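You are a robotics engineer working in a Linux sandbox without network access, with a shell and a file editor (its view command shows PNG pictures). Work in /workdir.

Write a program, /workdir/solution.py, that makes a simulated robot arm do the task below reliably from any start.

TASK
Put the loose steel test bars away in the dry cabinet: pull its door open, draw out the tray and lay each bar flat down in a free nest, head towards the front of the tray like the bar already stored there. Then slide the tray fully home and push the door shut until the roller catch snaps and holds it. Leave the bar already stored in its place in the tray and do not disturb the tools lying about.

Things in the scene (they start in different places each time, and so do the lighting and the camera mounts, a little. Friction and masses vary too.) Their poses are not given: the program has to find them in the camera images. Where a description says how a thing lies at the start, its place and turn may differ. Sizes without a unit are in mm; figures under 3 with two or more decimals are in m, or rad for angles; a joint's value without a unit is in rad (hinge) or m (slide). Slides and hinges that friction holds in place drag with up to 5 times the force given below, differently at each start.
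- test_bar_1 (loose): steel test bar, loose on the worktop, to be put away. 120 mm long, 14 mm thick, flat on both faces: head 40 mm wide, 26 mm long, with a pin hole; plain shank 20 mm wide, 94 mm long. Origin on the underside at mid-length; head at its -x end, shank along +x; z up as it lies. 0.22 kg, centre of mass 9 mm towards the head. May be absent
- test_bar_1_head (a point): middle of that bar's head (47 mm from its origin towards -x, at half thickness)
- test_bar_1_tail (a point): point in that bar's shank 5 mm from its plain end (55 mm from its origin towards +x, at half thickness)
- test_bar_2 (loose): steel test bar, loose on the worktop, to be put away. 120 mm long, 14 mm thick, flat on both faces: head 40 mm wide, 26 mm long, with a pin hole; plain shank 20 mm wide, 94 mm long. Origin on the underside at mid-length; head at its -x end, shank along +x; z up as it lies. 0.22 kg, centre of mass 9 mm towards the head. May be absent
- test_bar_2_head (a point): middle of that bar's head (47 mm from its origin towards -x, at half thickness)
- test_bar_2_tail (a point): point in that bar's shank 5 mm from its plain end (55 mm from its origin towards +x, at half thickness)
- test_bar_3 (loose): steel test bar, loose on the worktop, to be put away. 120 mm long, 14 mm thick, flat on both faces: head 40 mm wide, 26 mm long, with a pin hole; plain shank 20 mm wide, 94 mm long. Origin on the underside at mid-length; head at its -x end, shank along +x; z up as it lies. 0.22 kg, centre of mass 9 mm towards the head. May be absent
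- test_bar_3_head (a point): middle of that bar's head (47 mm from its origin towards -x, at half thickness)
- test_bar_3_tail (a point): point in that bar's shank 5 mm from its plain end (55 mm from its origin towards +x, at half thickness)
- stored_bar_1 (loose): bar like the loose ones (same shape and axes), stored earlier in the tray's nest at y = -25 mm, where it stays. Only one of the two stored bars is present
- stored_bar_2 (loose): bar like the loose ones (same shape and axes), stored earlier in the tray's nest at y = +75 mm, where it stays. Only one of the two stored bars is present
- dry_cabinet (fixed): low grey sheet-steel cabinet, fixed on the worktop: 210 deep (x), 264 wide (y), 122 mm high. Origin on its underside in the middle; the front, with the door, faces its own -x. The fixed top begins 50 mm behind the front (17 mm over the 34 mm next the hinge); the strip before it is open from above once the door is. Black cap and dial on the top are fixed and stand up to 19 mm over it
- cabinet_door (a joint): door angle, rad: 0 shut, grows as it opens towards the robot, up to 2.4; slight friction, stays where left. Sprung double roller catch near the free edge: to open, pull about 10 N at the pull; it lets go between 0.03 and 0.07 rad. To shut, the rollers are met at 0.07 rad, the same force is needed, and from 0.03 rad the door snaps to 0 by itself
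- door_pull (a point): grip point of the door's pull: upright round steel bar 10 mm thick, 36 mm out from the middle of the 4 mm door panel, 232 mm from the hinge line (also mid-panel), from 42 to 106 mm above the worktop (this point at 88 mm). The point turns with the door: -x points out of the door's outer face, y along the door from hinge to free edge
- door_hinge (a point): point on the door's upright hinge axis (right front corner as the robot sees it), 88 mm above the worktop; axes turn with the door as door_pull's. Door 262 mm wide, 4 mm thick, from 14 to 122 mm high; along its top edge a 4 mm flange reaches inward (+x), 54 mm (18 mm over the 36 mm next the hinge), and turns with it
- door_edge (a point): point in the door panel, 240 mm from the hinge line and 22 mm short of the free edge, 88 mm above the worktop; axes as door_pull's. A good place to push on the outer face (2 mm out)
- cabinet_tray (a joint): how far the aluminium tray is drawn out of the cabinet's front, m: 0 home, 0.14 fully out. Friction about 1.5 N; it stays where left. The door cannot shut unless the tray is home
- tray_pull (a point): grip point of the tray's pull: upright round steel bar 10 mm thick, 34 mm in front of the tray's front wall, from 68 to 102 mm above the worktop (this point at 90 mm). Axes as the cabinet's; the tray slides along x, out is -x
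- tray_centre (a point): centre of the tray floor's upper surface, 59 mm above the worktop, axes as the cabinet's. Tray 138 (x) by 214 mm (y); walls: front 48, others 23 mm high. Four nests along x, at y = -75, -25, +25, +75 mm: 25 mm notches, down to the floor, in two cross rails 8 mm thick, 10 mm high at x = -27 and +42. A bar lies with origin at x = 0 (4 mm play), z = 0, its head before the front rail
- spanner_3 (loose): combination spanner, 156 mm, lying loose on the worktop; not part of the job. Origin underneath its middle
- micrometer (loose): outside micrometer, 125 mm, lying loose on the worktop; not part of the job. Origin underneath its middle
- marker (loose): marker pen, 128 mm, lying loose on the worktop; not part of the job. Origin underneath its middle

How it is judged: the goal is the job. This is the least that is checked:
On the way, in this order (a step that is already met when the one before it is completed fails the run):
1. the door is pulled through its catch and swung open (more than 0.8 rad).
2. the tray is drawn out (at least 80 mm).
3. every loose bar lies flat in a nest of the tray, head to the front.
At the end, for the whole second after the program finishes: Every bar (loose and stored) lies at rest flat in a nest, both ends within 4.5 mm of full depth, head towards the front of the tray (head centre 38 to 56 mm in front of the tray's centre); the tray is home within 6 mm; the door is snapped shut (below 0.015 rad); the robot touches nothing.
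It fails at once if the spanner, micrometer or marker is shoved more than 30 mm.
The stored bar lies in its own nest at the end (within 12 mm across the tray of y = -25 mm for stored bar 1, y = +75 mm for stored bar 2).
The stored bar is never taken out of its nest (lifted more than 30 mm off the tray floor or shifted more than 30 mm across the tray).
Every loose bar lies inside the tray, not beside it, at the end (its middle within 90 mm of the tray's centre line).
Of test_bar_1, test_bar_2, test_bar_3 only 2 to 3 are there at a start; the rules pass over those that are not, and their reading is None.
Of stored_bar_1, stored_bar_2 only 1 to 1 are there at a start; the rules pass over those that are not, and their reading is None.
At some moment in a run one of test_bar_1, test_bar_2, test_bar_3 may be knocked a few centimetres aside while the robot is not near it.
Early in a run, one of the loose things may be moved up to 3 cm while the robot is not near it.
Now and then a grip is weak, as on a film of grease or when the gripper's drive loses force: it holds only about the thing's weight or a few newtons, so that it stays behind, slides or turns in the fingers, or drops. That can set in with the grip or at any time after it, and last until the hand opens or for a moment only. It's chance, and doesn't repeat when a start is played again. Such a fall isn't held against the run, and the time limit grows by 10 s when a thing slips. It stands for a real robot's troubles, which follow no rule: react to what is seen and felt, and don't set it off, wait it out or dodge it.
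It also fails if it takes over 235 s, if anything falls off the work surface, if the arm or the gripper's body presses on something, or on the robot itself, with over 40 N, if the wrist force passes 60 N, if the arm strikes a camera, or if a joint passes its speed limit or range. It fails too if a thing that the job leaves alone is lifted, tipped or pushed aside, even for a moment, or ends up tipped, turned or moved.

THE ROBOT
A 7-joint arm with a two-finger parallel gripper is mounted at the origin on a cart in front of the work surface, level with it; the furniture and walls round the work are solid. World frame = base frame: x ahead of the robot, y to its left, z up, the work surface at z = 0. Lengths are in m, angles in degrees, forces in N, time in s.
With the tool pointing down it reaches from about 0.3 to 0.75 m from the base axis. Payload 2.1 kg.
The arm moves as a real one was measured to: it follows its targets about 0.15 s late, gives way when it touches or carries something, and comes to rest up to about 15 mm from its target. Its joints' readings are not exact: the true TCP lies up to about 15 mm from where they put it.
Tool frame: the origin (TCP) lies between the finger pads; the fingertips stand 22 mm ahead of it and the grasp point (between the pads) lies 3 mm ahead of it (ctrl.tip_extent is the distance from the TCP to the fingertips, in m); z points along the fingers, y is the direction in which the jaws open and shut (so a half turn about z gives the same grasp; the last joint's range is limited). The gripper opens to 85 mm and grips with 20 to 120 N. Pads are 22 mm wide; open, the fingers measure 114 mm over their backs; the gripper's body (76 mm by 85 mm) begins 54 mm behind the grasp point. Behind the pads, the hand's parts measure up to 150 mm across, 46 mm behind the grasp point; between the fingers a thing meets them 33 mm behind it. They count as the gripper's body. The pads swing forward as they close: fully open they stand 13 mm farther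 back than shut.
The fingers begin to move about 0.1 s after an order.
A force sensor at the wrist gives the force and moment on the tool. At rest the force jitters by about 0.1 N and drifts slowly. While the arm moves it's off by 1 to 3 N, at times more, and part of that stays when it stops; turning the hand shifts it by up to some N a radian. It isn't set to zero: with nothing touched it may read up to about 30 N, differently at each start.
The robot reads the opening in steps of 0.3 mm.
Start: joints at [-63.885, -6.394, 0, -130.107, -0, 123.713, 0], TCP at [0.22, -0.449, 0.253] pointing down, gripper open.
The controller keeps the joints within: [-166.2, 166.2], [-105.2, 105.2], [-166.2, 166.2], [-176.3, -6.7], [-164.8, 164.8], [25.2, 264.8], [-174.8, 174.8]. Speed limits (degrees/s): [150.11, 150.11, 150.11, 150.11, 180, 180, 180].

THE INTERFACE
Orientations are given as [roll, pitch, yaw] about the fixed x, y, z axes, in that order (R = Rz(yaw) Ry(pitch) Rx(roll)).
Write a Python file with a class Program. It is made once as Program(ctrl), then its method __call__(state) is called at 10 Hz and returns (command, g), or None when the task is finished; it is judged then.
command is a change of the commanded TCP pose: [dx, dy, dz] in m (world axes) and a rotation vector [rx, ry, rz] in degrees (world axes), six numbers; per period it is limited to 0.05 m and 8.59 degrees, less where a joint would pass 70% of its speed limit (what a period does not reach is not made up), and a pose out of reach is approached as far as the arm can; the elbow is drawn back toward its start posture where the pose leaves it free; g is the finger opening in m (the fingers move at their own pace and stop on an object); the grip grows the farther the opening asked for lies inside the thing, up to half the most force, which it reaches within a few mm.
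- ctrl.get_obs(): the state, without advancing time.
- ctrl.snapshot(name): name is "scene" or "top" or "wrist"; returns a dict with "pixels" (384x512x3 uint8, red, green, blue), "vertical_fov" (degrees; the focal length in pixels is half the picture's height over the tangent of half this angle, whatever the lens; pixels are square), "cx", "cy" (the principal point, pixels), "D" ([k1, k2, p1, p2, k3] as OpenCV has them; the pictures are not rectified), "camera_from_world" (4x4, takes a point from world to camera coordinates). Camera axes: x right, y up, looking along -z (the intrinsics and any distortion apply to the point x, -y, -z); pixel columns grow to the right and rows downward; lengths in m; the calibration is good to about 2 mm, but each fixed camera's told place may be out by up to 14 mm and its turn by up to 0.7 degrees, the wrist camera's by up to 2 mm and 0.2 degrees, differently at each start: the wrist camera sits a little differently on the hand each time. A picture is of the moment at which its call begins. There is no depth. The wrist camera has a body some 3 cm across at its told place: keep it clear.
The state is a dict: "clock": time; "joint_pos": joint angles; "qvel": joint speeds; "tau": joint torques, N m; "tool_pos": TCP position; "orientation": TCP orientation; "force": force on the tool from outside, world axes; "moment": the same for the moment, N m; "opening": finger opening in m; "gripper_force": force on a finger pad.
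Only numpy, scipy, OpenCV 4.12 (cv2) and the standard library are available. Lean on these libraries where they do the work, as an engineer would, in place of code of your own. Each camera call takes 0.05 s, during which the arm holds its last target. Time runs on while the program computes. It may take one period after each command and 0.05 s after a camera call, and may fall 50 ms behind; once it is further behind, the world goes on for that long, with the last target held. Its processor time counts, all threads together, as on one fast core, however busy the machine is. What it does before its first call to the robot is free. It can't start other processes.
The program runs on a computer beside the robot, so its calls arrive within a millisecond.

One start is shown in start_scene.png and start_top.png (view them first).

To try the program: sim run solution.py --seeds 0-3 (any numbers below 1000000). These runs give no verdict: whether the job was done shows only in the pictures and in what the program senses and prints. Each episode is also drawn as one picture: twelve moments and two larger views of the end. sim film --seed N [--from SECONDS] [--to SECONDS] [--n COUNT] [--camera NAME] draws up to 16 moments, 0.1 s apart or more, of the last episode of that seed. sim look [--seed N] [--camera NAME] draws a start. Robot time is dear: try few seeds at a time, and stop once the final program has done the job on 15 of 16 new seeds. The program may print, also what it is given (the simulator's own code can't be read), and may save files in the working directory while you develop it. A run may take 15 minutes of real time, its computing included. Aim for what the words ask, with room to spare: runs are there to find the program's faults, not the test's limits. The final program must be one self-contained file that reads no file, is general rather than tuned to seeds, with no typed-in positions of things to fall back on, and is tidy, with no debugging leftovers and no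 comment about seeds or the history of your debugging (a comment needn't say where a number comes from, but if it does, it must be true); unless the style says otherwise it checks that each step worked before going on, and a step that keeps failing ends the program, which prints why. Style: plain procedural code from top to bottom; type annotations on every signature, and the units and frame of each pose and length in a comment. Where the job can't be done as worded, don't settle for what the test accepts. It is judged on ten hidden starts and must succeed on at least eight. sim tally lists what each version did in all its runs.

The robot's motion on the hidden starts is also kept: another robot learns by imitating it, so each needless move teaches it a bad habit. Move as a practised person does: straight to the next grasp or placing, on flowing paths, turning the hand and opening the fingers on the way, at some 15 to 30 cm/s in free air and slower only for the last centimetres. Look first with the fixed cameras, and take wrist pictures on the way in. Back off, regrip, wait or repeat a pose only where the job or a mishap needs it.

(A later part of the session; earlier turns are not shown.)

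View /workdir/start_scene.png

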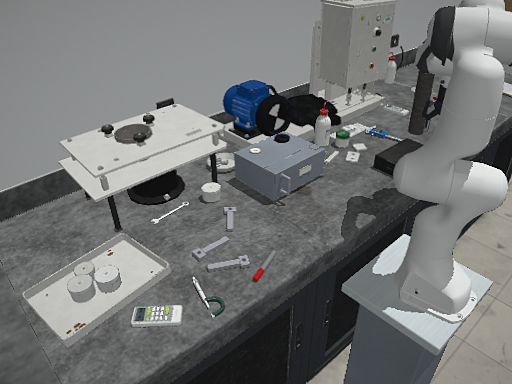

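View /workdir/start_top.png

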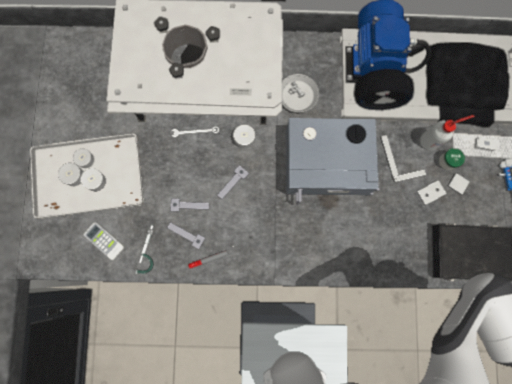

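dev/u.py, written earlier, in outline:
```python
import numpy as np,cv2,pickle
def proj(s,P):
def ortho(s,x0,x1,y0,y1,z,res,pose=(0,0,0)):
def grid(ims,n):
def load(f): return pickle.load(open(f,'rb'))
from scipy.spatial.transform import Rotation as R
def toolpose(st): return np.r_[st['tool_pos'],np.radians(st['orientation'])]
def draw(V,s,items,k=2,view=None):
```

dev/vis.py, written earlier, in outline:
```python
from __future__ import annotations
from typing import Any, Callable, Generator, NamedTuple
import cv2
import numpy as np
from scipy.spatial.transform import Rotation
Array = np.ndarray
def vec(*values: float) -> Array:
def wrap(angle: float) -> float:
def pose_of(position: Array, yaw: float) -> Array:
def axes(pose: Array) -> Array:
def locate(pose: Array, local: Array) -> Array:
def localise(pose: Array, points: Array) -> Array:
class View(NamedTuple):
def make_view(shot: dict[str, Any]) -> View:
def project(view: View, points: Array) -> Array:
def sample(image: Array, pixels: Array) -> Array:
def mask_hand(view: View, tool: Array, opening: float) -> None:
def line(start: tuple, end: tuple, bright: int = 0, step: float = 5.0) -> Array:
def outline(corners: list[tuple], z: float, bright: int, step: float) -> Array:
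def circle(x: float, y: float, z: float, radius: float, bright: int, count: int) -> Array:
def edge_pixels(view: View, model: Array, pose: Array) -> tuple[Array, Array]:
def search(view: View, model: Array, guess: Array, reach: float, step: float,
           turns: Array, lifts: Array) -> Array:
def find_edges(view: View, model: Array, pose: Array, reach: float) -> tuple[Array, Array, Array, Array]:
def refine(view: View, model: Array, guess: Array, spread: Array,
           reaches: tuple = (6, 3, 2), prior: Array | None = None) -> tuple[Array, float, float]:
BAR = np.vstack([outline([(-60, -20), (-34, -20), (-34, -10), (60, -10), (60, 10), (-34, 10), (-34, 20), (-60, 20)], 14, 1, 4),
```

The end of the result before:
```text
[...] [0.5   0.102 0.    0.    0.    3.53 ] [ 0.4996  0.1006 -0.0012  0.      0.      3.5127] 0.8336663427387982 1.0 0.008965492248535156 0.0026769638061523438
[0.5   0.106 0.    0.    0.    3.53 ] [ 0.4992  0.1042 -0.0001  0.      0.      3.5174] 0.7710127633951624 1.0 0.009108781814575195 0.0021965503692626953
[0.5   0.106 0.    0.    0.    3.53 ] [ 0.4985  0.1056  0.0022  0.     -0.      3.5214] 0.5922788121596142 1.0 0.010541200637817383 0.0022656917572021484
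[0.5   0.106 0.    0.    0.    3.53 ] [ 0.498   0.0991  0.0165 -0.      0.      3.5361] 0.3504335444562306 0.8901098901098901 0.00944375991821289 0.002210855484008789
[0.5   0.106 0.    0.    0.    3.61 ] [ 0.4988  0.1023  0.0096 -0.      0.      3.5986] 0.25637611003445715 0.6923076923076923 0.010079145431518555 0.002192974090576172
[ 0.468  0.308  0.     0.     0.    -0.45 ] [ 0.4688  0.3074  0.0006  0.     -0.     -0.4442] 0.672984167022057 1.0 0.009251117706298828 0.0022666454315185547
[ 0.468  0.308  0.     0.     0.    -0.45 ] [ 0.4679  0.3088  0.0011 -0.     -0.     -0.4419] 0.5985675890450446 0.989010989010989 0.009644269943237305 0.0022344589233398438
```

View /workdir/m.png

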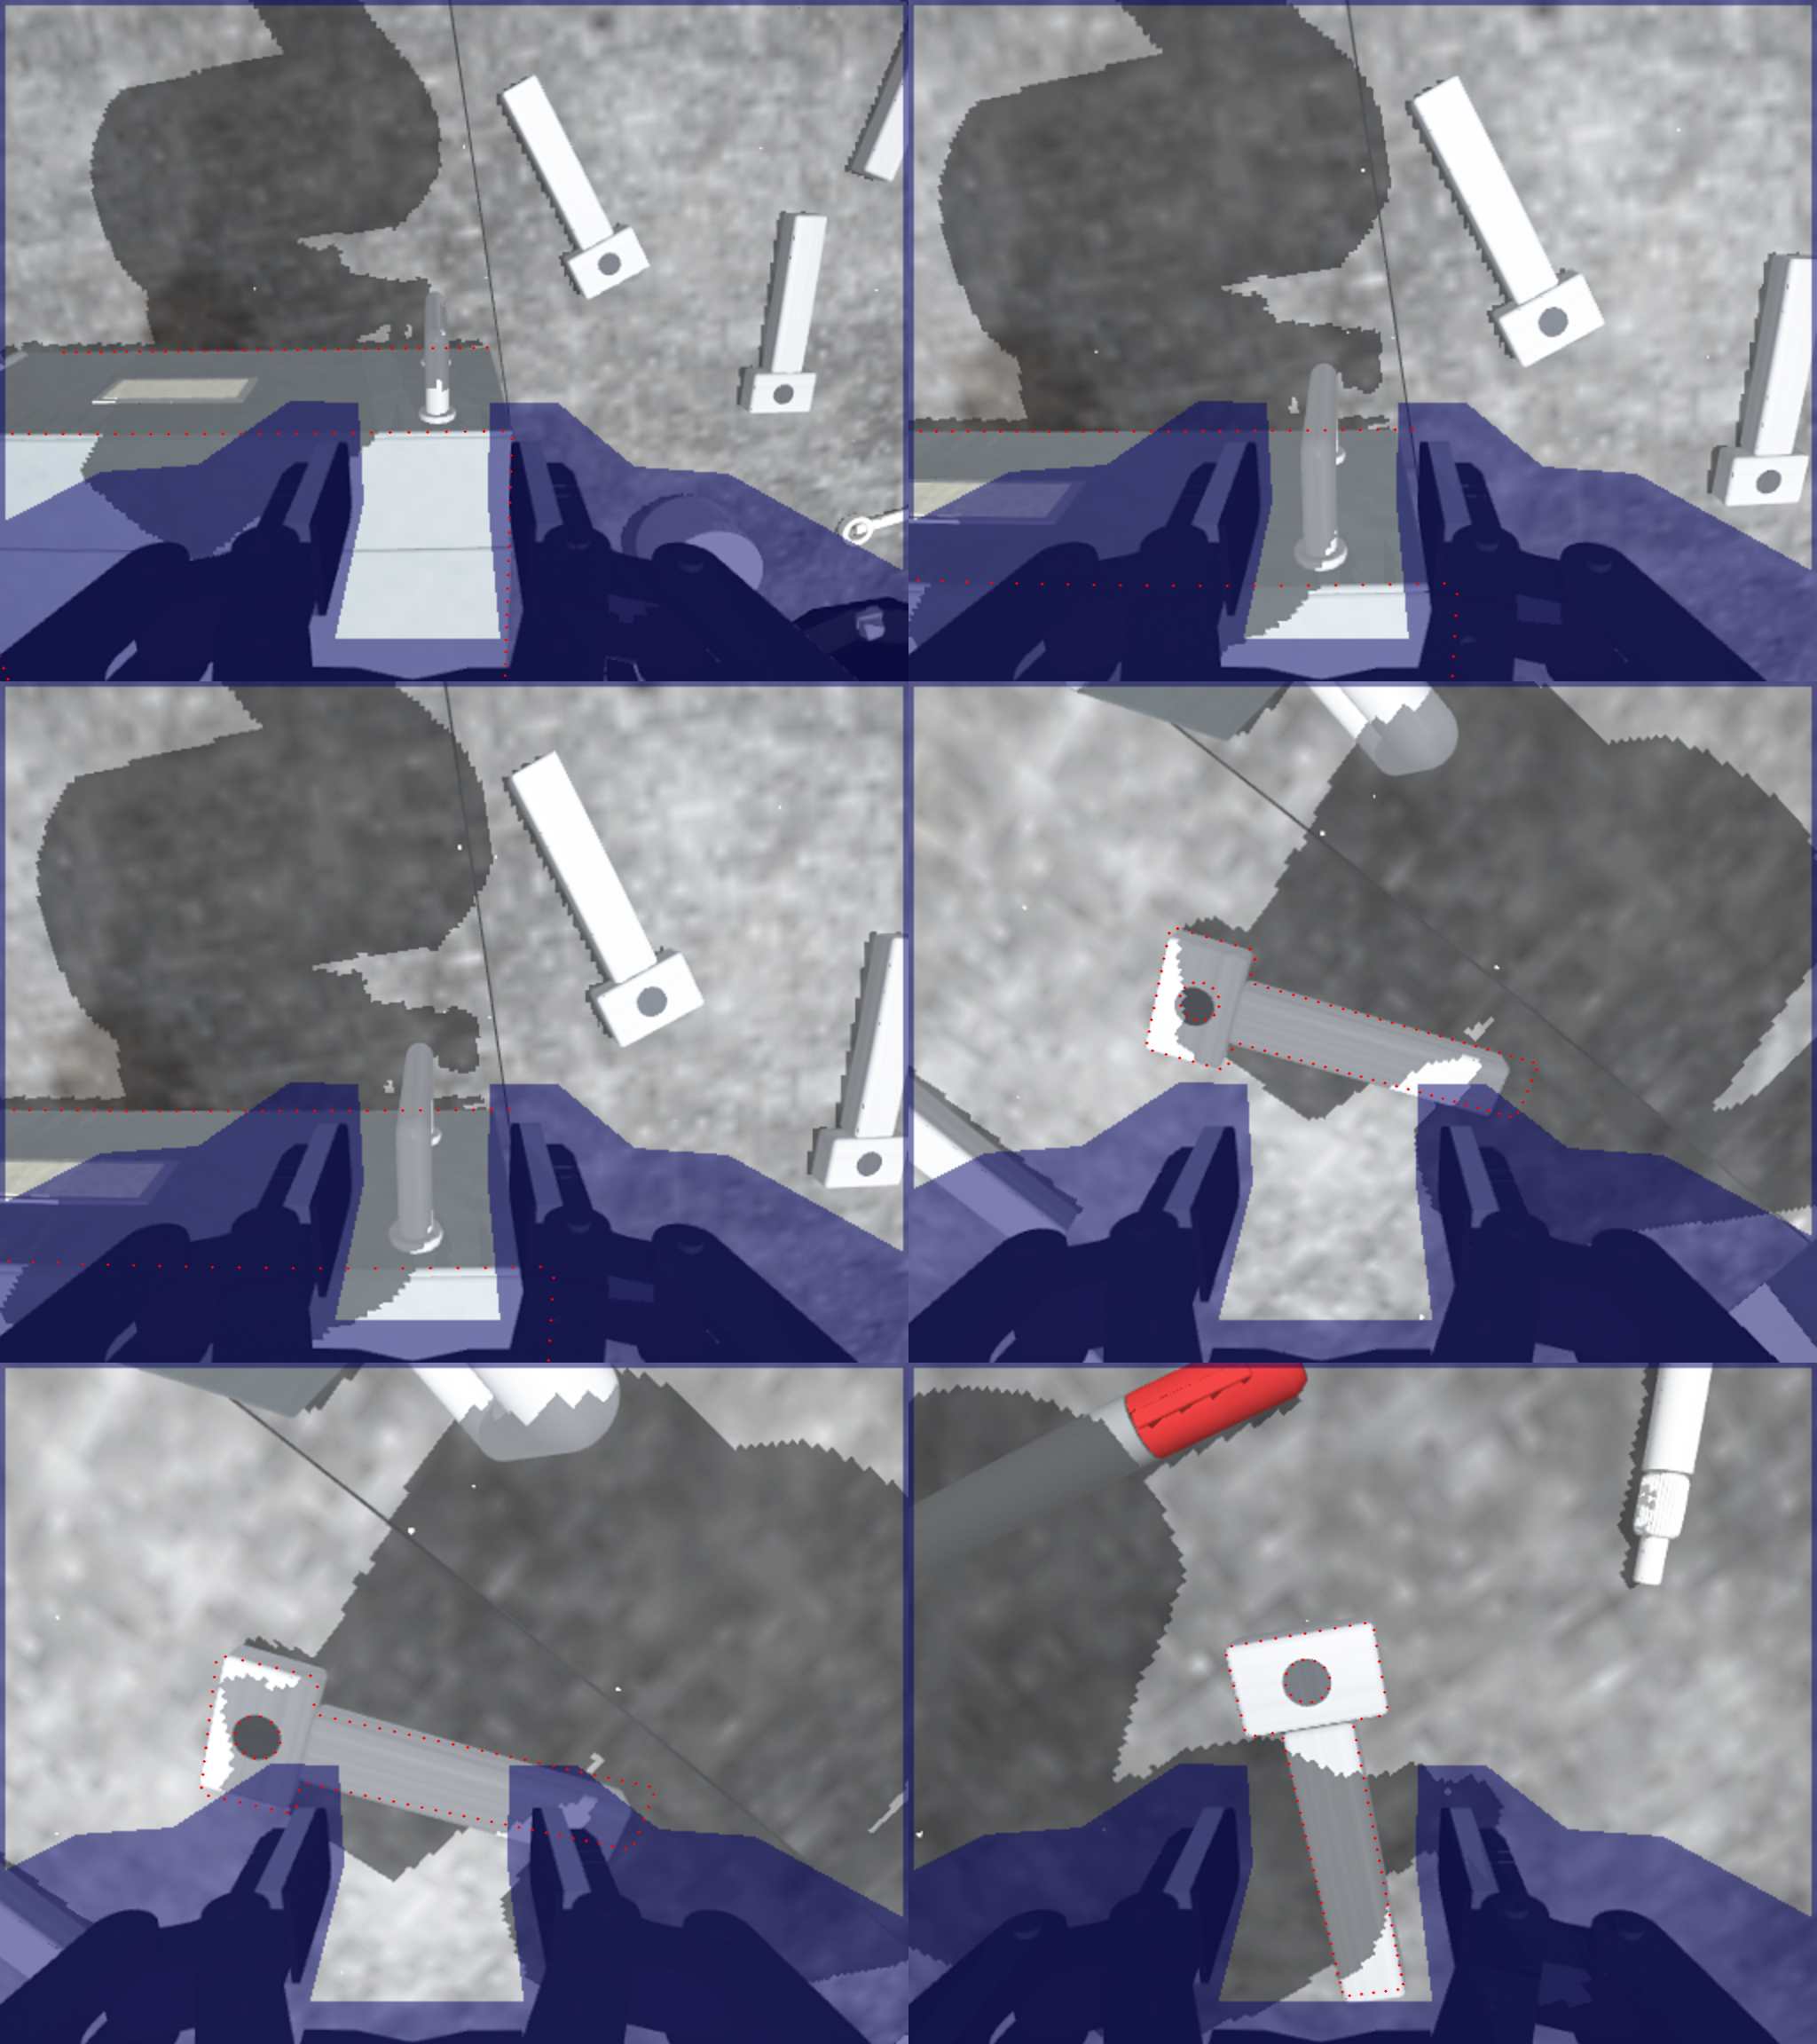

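```bash
cd /workdir/dev; cat > t2.py <<'E'
from u import *
log,sn=load('../data/p1.pkl')
q=np.array([l[0] for l in log]);p=np.array([l[1]['tool_pos'] for l in log]);t=np.array([l[1]['clock'] for l in log])
for ax in (0,1):
  A=[];b=[]
  for k in list(range(6,38))+list(range(82,104))+list(range(124,150)):
    A.append([q[k-j,ax]-q[k-1,ax] for j in range(2,6)]);b.append(p[k,ax]-q[k-1,ax])
  h=np.linalg.lstsq(np.array(A),np.array(b),rcond=None)[0];print(1-h.sum(),h,np.std(np.array(A)@h-b))
# kinematics
def fk(q):
    a=[0,0,0,.0825,-.0825,0,.088];d=[.333,0,.316,0,.384,0,0];al=np.array([0,-1,1,1,-1,1,1])*np.pi/2
    T=np.eye(4);Z=[];O=[]
    for i in range(7):
        c,s,ca,sa=np.cos(q[i]),np.sin(q[i]),np.cos(al[i]),np.sin(al[i])
        T=T@np.array([[c,-s,0,a[i]],[s*ca,c*ca,-sa,-sa*d[i]],[s*sa,c*sa,ca,ca*d[i]],[0,0,0,1]]);Z.append(T[:3,2]);O.append(T[:3,3])
    return T,np.array(Z),np.array(O)
for k in (0,50,120):
    st=log[k][1];T,Z,O=fk(np.radians(st['joint_pos']));print(T[:3,:3].T@(st['tool_pos']-T[:3,3]),R.from_matrix(T[:3,:3].T@R.from_euler('xyz',st['orientation'],degrees=True).as_matrix()).as_rotvec(degrees=True),st['joint_pos'])
import vis as V,time
from vis import *
TOP=np.vstack([outline([(-109,-132),(105,-132),(105,132),(-109,132)],122,0,12),circle(62,-72,135,30,-1,24),circle(62,68,128,20,1,16)])
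ims=[]
for i in range(16):
    s=load(f'../data/start{i}.pkl')['top'];v=make_view(s);t0=time.time()
    p=search(v,TOP,vec(.62,-.05,0,0,0,0),.2,.008,np.arange(-6,7)*.06,vec(0));t1=time.time()
    p2,qq,f=refine(v,TOP,p,vec(.02,.02,1e-4,1e-4,1e-4,.1),(4,3,2));print(p,p2,qq,f,t1-t0)
    ims.append(draw(V,s,[(TOP,p2)],4)[380:860,1020:1620])
cv2.imwrite('../m.png',grid(ims[:6],3))
E
python3 t2.py
```

View /workdir/m.png

```text
4.570705240548754 [-11.2044  11.4967  -5.1932   1.3301] 0.002384912338747309
-1.0225826471708155 [ 3.2027 -3.0817  3.2216 -1.3201] 0.0015157614262342662
[-0.     -0.      0.2584] [ 0. -0. -0.] [ -63.8849   -6.0831    0.0003 -130.0677    0.      123.7215    0.0003]
[-0.     -0.      0.2584] [ 0. -0.  0.] [  -8.1297    8.8673   11.194  -127.1934   -0.9875  134.69     11.67  ]
[0.     0.     0.2584] [-0.  0.  0.] [   6.5087   16.1934    5.6592 -134.951    -1.7877  149.7154 -116.1802]
[0.644 0.014 0.    0.    0.    0.06 ] [ 0.6474  0.0115 -0.      0.     -0.      0.0853] 0.5249362610680025 1.0 0.08034563064575195
[ 0.668 -0.09   0.     0.     0.    -0.18 ] [ 0.668  -0.0897  0.     -0.     -0.     -0.1611] 0.5554930320671742 1.0 0.07234930992126465
[ 0.66  -0.082  0.     0.     0.    -0.12 ] [ 0.6619 -0.0827  0.     -0.     -0.     -0.1366] 0.4766830900707692 1.0 0.0724022388458252
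[ 0.644 -0.106  0.     0.     0.     0.   ] [ 0.6477 -0.1026  0.     -0.     -0.     -0.0079] 0.5512477148608822 1.0 0.07414793968200684
[ 0.66  -0.026  0.     0.     0.    -0.06 ] [ 0.6625 -0.0238 -0.      0.     -0.     -0.0883] 0.5211587224593413 1.0 0.07201313972473145
[ 0.652 -0.05   0.     0.     0.    -0.18 ] [ 0.6564 -0.0532 -0.      0.      0.     -0.1474] 0.4417269279554572 1.0 0.07365846633911133
[ 0.66  -0.082  0.     0.     0.    -0.06 ] [ 0.6602 -0.0828  0.      0.     -0.     -0.0569] 0.49768596988385655 1.0 0.07133030891418457
[ 0.66 -0.01  0.    0.    0.   -0.12] [ 0.6648 -0.0113  0.     -0.     -0.     -0.0898] 0.5533083853233572 1.0 0.076080322265625
[ 0.652 -0.01   0.     0.     0.     0.06 ] [ 0.6532 -0.0106  0.      0.     -0.      0.0426] 0.5230101617903572 1.0 0.07401704788208008
[ 0.676 -0.082  0.     0.     0.     0.06 ] [ 0.6826 -0.0811  0.     -0.     -0.      0.0353] 0.5723878947142461 1.0 0.07209587097167969
[ 0.668 -0.09   0.     0.     0.    -0.12 ] [ 0.6687 -0.09   -0.      0.     -0.     -0.1241] 0.5084846409998736 1.0 0.07247209548950195
[ 0.628 -0.058  0.     0.     0.    -0.18 ] [ 0.6312 -0.0596  0.      0.     -0.     -0.1502] 0.5453307543077892 1.0 0.07051920890808105
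[ 0.644  0.006  0.     0.     0.    -0.12 ] [ 0.6491  0.0021  0.     -0.     -0.     -0.1202] 0.5938152386066466 1.0 0.07197380065917969
[ 0.676 -0.01   0.     0.     0.    -0.06 ] [ 0.6816 -0.0101  0.     -0.     -0.     -0.0919] 0.47210922680860745 1.0 0.07027864456176758
[ 0.668 -0.058  0.     0.     0.     0.06 ] [ 0.668  -0.0607  0.     -0.     -0.      0.0767] 0.5428922947616535 1.0 0.07009649276733398
[ 0.66  -0.018  0.     0.     0.    -0.12 ] [ 0.6647 -0.0147  0.      0.     -0.     -0.1416] 0.5144237821587404 1.0 0.07161688804626465
```

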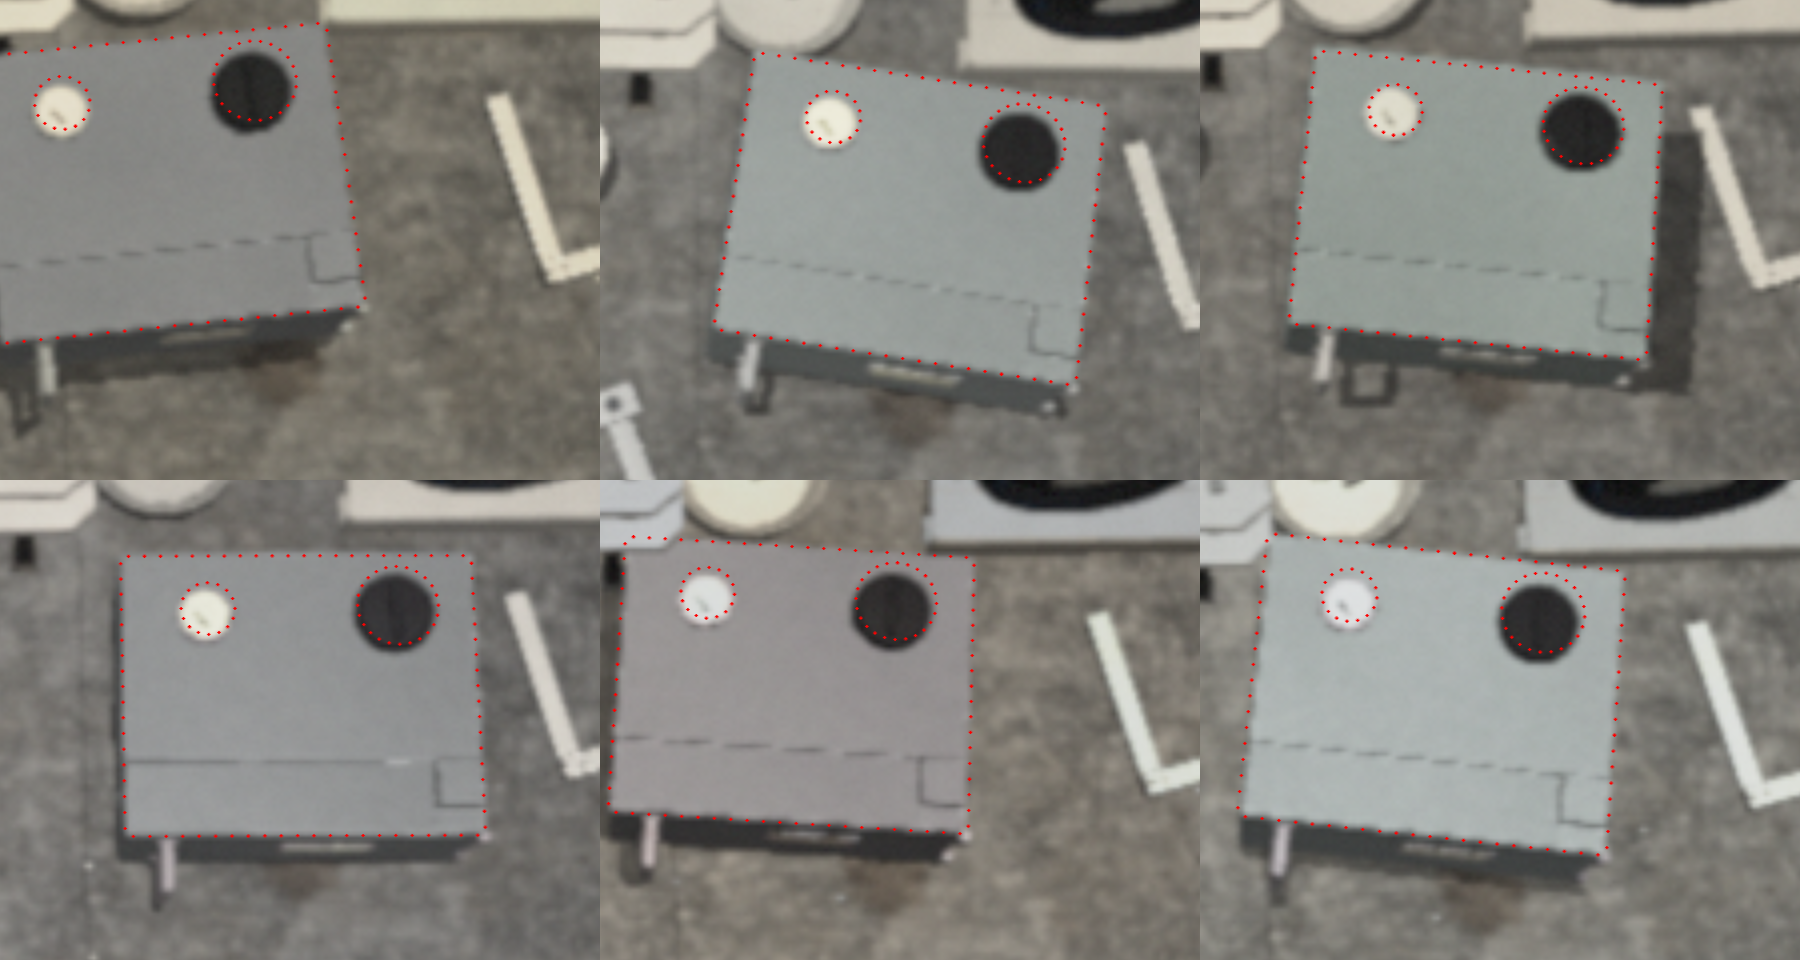

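```bash
cd /workdir/dev; python3 -c "
from u import *
s=load('../data/start1.pkl')
a=cv2.resize(s['top']['pixels'][60:300,80:512,::-1],None,fx=4,fy=4,interpolation=cv2.INTER_CUBIC)
b=cv2.resize(s['scene']['pixels'][80:260,20:452,::-1],None,fx=4,fy=4,interpolation=cv2.INTER_CUBIC)
cv2.imwrite('../m.png',np.vstack([a,b]))"
```

View /workdir/m.png

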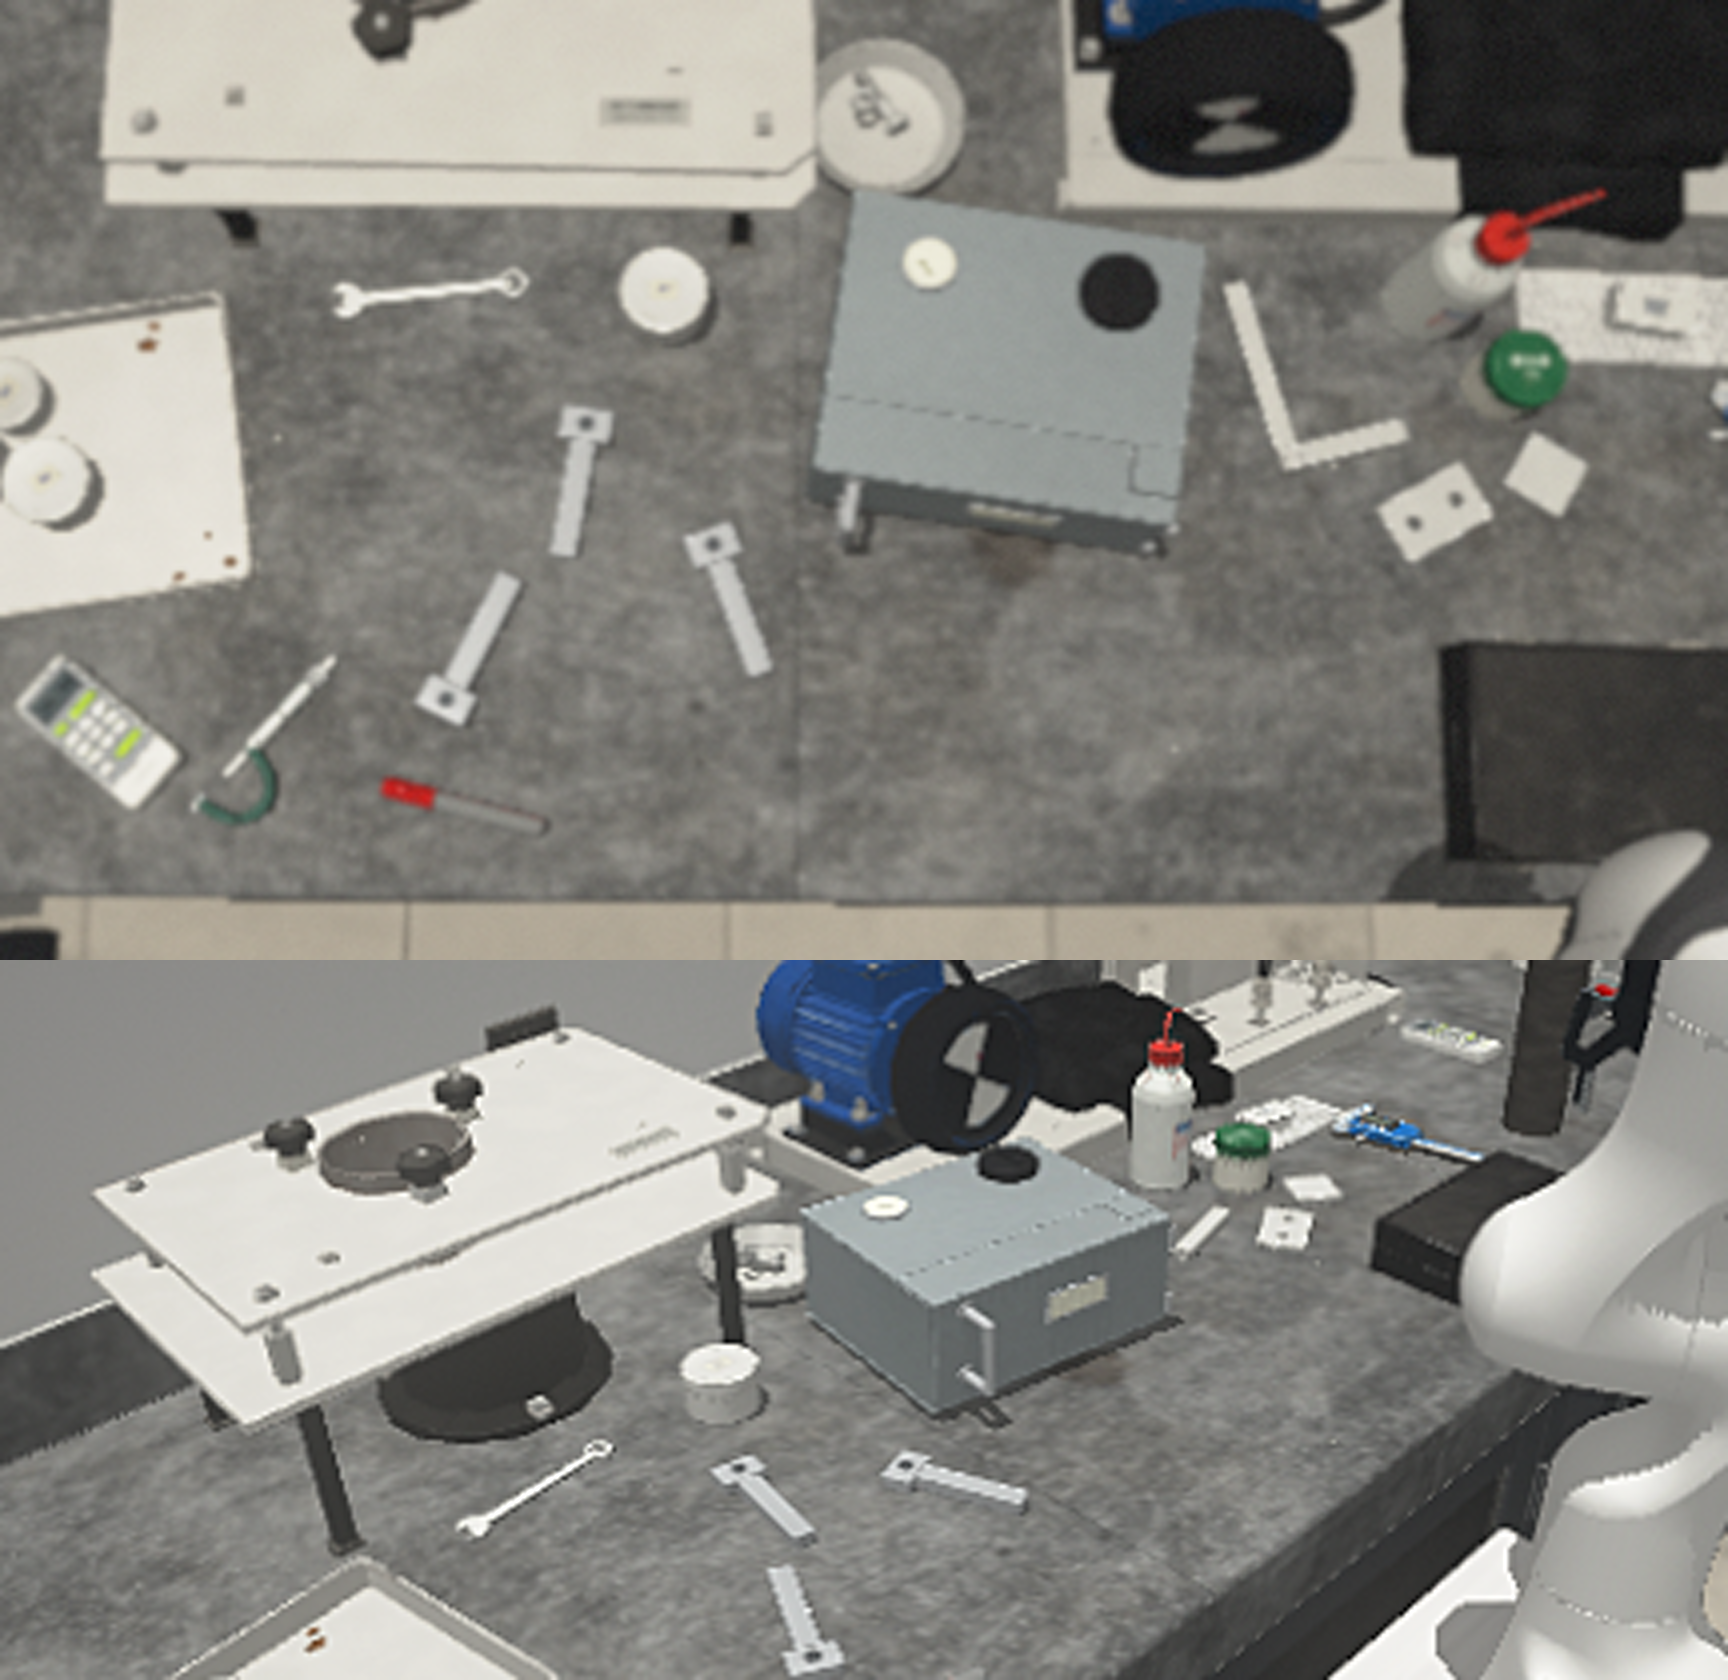

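```bash
cd /workdir/dev; python3 -c "
from u import *
from scipy.optimize import least_squares
s=load('../data/start1.pkl')
def tri(a,b):
    a=np.array(a)/4+[80,60]-.4;b=(np.array(b)-[0,960])/4+[20,80]-.4
    r=least_squares(lambda P:np.r_[proj(s['top'],P)-a,proj(s['scene'],P)-b],[.6,0,0]);print(r.x,r.fun)
tri((102,157),(245,1322));tri((106,203),(245,1420));tri((790,172),(765,1125));tri((1467,645),(1378,1222));tri((1442,648),(1372,1268));tri((815,465),(932,1303));tri((664,289),(720,1364))
"
```

```text
[0.7704 0.5407 0.2362] [ 2.416   1.7483 -3.0487 -0.8418]
[0.7657 0.5619 0.1634] [ 2.0771  1.5252 -2.5513 -0.6685]
[0.7619 0.0727 0.225 ] [ 1.8208  1.7326 -3.116  -0.4657]
[ 0.4577 -0.4489  0.0357] [ 0.9721  1.3142 -2.1841  0.0922]
[ 0.4615 -0.454  -0.021 ] [ 1.1017  1.4828 -2.4211  0.0915]
[0.5812 0.0508 0.1108] [ 1.7577  1.8558 -2.9254 -0.2653]
[0.7418 0.1613 0.0301] [ 1.9223  1.8177 -2.9376 -0.4316]
```

```bash
cd /workdir/dev; cat > mot.py <<'E'

# ---------------------------------------------------------------- motion
from dataclasses import dataclass, field
PERIOD=0.1; LAG=0.16; TURN_RATE=np.radians(76); WRIST_LIMIT=np.radians(170)

@dataclass
class Arm:
    ctrl: Any
    state: dict = field(default_factory=dict)
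    sent: Array = None
    trail: list = field(default_factory=list)
    trim: Array = field(default_factory=lambda: np.zeros(6))
    mount: Array = None

def tool_pose(arm): return vec(*arm.state["tool_pos"], *np.radians(arm.state["orientation"]))
def down(yaw): return Rotation.from_euler("xyz", [np.pi, 0, yaw])
def aim(arm): return arm.trail[-1][1:].copy()
def intended(arm, ago):
    trail = np.array(arm.trail[-12:])
    return vec(*(np.interp(arm.state["clock"] - ago, trail[:, 0], column) for column in trail.T[1:]))

def step(arm, target, opening, gain):
    due = intended(arm, LAG)
    rate = (intended(arm, LAG - 0.1) - intended(arm, LAG + 0.1)) / 0.2
    tool = tool_pose(arm)
    error = vec(*(due[:3] - tool[:3]), *(down(due[3]) * Rotation.from_euler("xyz", tool[3:]).inv()).as_rotvec())
    speed2 = rate[:3] @ rate[:3]
    error[:3] -= rate[:3] * (error[:3] @ rate[:3]) / (speed2 + 0.06 ** 2)
    error[5] /= 1 + (rate[3] / 0.2) ** 2
    limit = vec(0.015, 0.015, 0.015, 0.04, 0.04, 0.04)
    arm.trim = np.clip(arm.trim + gain * error, -limit, limit)
    now = arm.ctrl.get_obs()["clock"]
    arm.trail += [vec(max(now, arm.trail[-1][0]), *aim(arm)), vec(now + PERIOD, *target)]
    sent_turn = Rotation.from_euler("xyz", arm.sent[3:])
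    move = np.clip(target[:3] + arm.trim[:3] - arm.sent[:3], -0.04, 0.04)
    turn = (Rotation.from_rotvec(arm.trim[3:]) * down(target[3]) * sent_turn.inv()).as_rotvec()
    turn *= min(1.0, np.radians(8.5) / (np.linalg.norm(turn) + 1e-9))
    arm.sent = vec(*(arm.sent[:3] + move), *(Rotation.from_rotvec(turn) * sent_turn).as_euler("xyz"))
    return vec(*move, *np.degrees(turn)), opening

def timetable(points, speeds, ease=0.4):
    legs = np.diff(points, axis=0)
    times = np.maximum(np.linalg.norm(legs[:, :3], axis=1) / speeds, np.abs(legs[:, 3]) / TURN_RATE) + 1e-3
    knots = np.concatenate([[0], np.cumsum(times)])
    count = int(np.ceil((knots[-1] + ease) / PERIOD))
    moments = np.linspace(0, knots[-1] + ease, count + 1)[1:, None] - np.linspace(0, ease, 21)
    return np.column_stack([np.interp(moments, knots, e).mean(1) for e in np.eye(len(points))])

def travel(arm, route, speeds, opening, watch=None, gain=0.3):
    points = np.vstack([aim(arm), route()])
    for weights in timetable(points, vec(*speeds)):
        if watch and watch(weights @ np.arange(len(points))): return False
        points[1:] += 0.5 * (route() - points[1:])
        yield step(arm, weights @ points, opening, gain)
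    return True

def hold(arm,n,opening,gain):
    for _ in range(n): yield step(arm,aim(arm),opening,gain)
E
cat > st1.py <<'E'
import pickle
def job(arm):
    st=arm.state
    arm.sent=vec(*st['tool_pos'],np.pi,0,np.radians(st['orientation'][2]))+vec(0,0,.002,0,0,0)
    arm.trail=[vec(0,*arm.sent[:3],arm.sent[5])]
    cab=vec(.677,-.097,-.005,0,0,-.135)
    def wp(x,y,z,t=0): return vec(*locate(cab,vec(x,y,z)),cab[5]+t)
    n=[0]
    def snap(p0):
        def w(p):
            n[0]+=1
            if p>p0 and n[0]%3==0: arm.ctrl.snapshot('wrist')
        return w
    yield from travel(arm,lambda:[wp(-.12,.02,.26),wp(-.143,.102,.17),wp(-.143,.102,.125),wp(-.143,.102,.094)],(.28,.2,.15,.08),.04,snap(.6))
    yield from hold(arm,2,.04,.3); arm.ctrl.snapshot('wrist')
    yield from hold(arm,5,0,0); arm.ctrl.snapshot('wrist')
    def arc(t): return wp(-.107-.036*np.cos(t)-.232*np.sin(t),-.130-.036*np.sin(t)+.232*np.cos(t),.094,t)
    ts=np.linspace(0,2.1,22)[1:]
    yield from travel(arm,lambda:[arc(t) for t in ts],[.06]+[.22]*20,0,None,0)
    yield from hold(arm,2,0,0); arm.ctrl.snapshot('wrist')
    yield from hold(arm,3,.036,0)
    up=aim(arm)+vec(0,0,.08,0)
    yield from travel(arm,lambda:[up,wp(-.08,0,.24),wp(-.08,0,.165)],(.2,.28,.15),.036,snap(.8))
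    yield from hold(arm,3,.036,.3)
    for c in('wrist','top','scene'):arm.ctrl.snapshot(c)
E
cat > harness.py <<'E'

import pickle,time,os
class Rec:
    def __init__(s,c): s.c=c;s.snaps=[];s.tip_extent=c.tip_extent
    def get_obs(s): return s.c.get_obs()
    def snapshot(s,n):
        st=s.c.get_obs();a=s.c.snapshot(n);s.snaps.append(dict(a,state=st,name=n));return a
class Program:
    def __init__(s,c): s.r=Rec(c);s.arm=Arm(s.r);s.g=job(s.arm);s.log=[]
    def __call__(s,st):
        s.arm.state=st;r=next(s.g,None)
        s.log.append((aim(s.arm),st,s.arm.trim.copy(),intended(s.arm,LAG)))
        if r is None: pickle.dump((s.log,s.r.snaps),open('/workdir/data/last.pkl','wb'))
        return r
E
cat >> u.py <<'E'
def plog(log,t0=0,t1=999):
    f=lambda a:' '.join('%6.1f'%x for x in a)
    f0=log[0][1]['force']
    for q,s,tr,due in log:
        if t0<=s['clock']<=t1:
            o=s['orientation'];print('%5.2f'%s['clock'],f(q[:3]*1e3),'%4.0f'%np.degrees(q[3]),'|e',f((s['tool_pos']-due[:3])*1e3),f([o[0]%360-180,o[1],(o[2]-np.degrees(due[3])+180)%360-180]),'|t',f(tr[:3]*1e3),'|F',f(s['force']-f0),'|g %.1f %.0f q7 %.0f'%(s['opening']*1e3,s['gripper_force'],s['joint_pos'][6]))
E
cat vis.py mot.py st1.py harness.py > run1.py; sim run run1.py --seeds 0; cp ../data/last.pkl ../data/p2.pkl; python3 -c "
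from u import *
log,sn=load('../data/p2.pkl');plog(log)
cv2.imwrite('../m.png',grid([a['pixels'][...,::-1] for a in sn],5))"
```

View /workdir/m.png

```text
seed 0: stopped at 7.76 s: the arm or the gripper's body pressed on something with over 40 N (gripper body on cabinet_door_c6) (7.76 s)
  peaks (forces smoothed over 0.04 s; joint_speed as a share of its limit): {'wrist_N': 26.4, 'joint_speed': 0.48}
seed 0 drawn, picture: /workdir/dev/pics/film_18_0.png
1 run
cp: cannot stat '../data/last.pkl': No such file or directory
Traceback (most recent call last):
  File "<string>", line 3, in <module>
    log,sn=load('../data/p2.pkl');plog(log)
           ~~~~^^^^^^^^^^^^^^^^^^
  File "/workdir/dev/u.py", line 16, in load
    def load(f): return pickle.load(open(f,'rb'))
                                    ~~~~^^^^^^^^
FileNotFoundError: [Errno 2] No such file or directory: '../data/p2.pkl'
```

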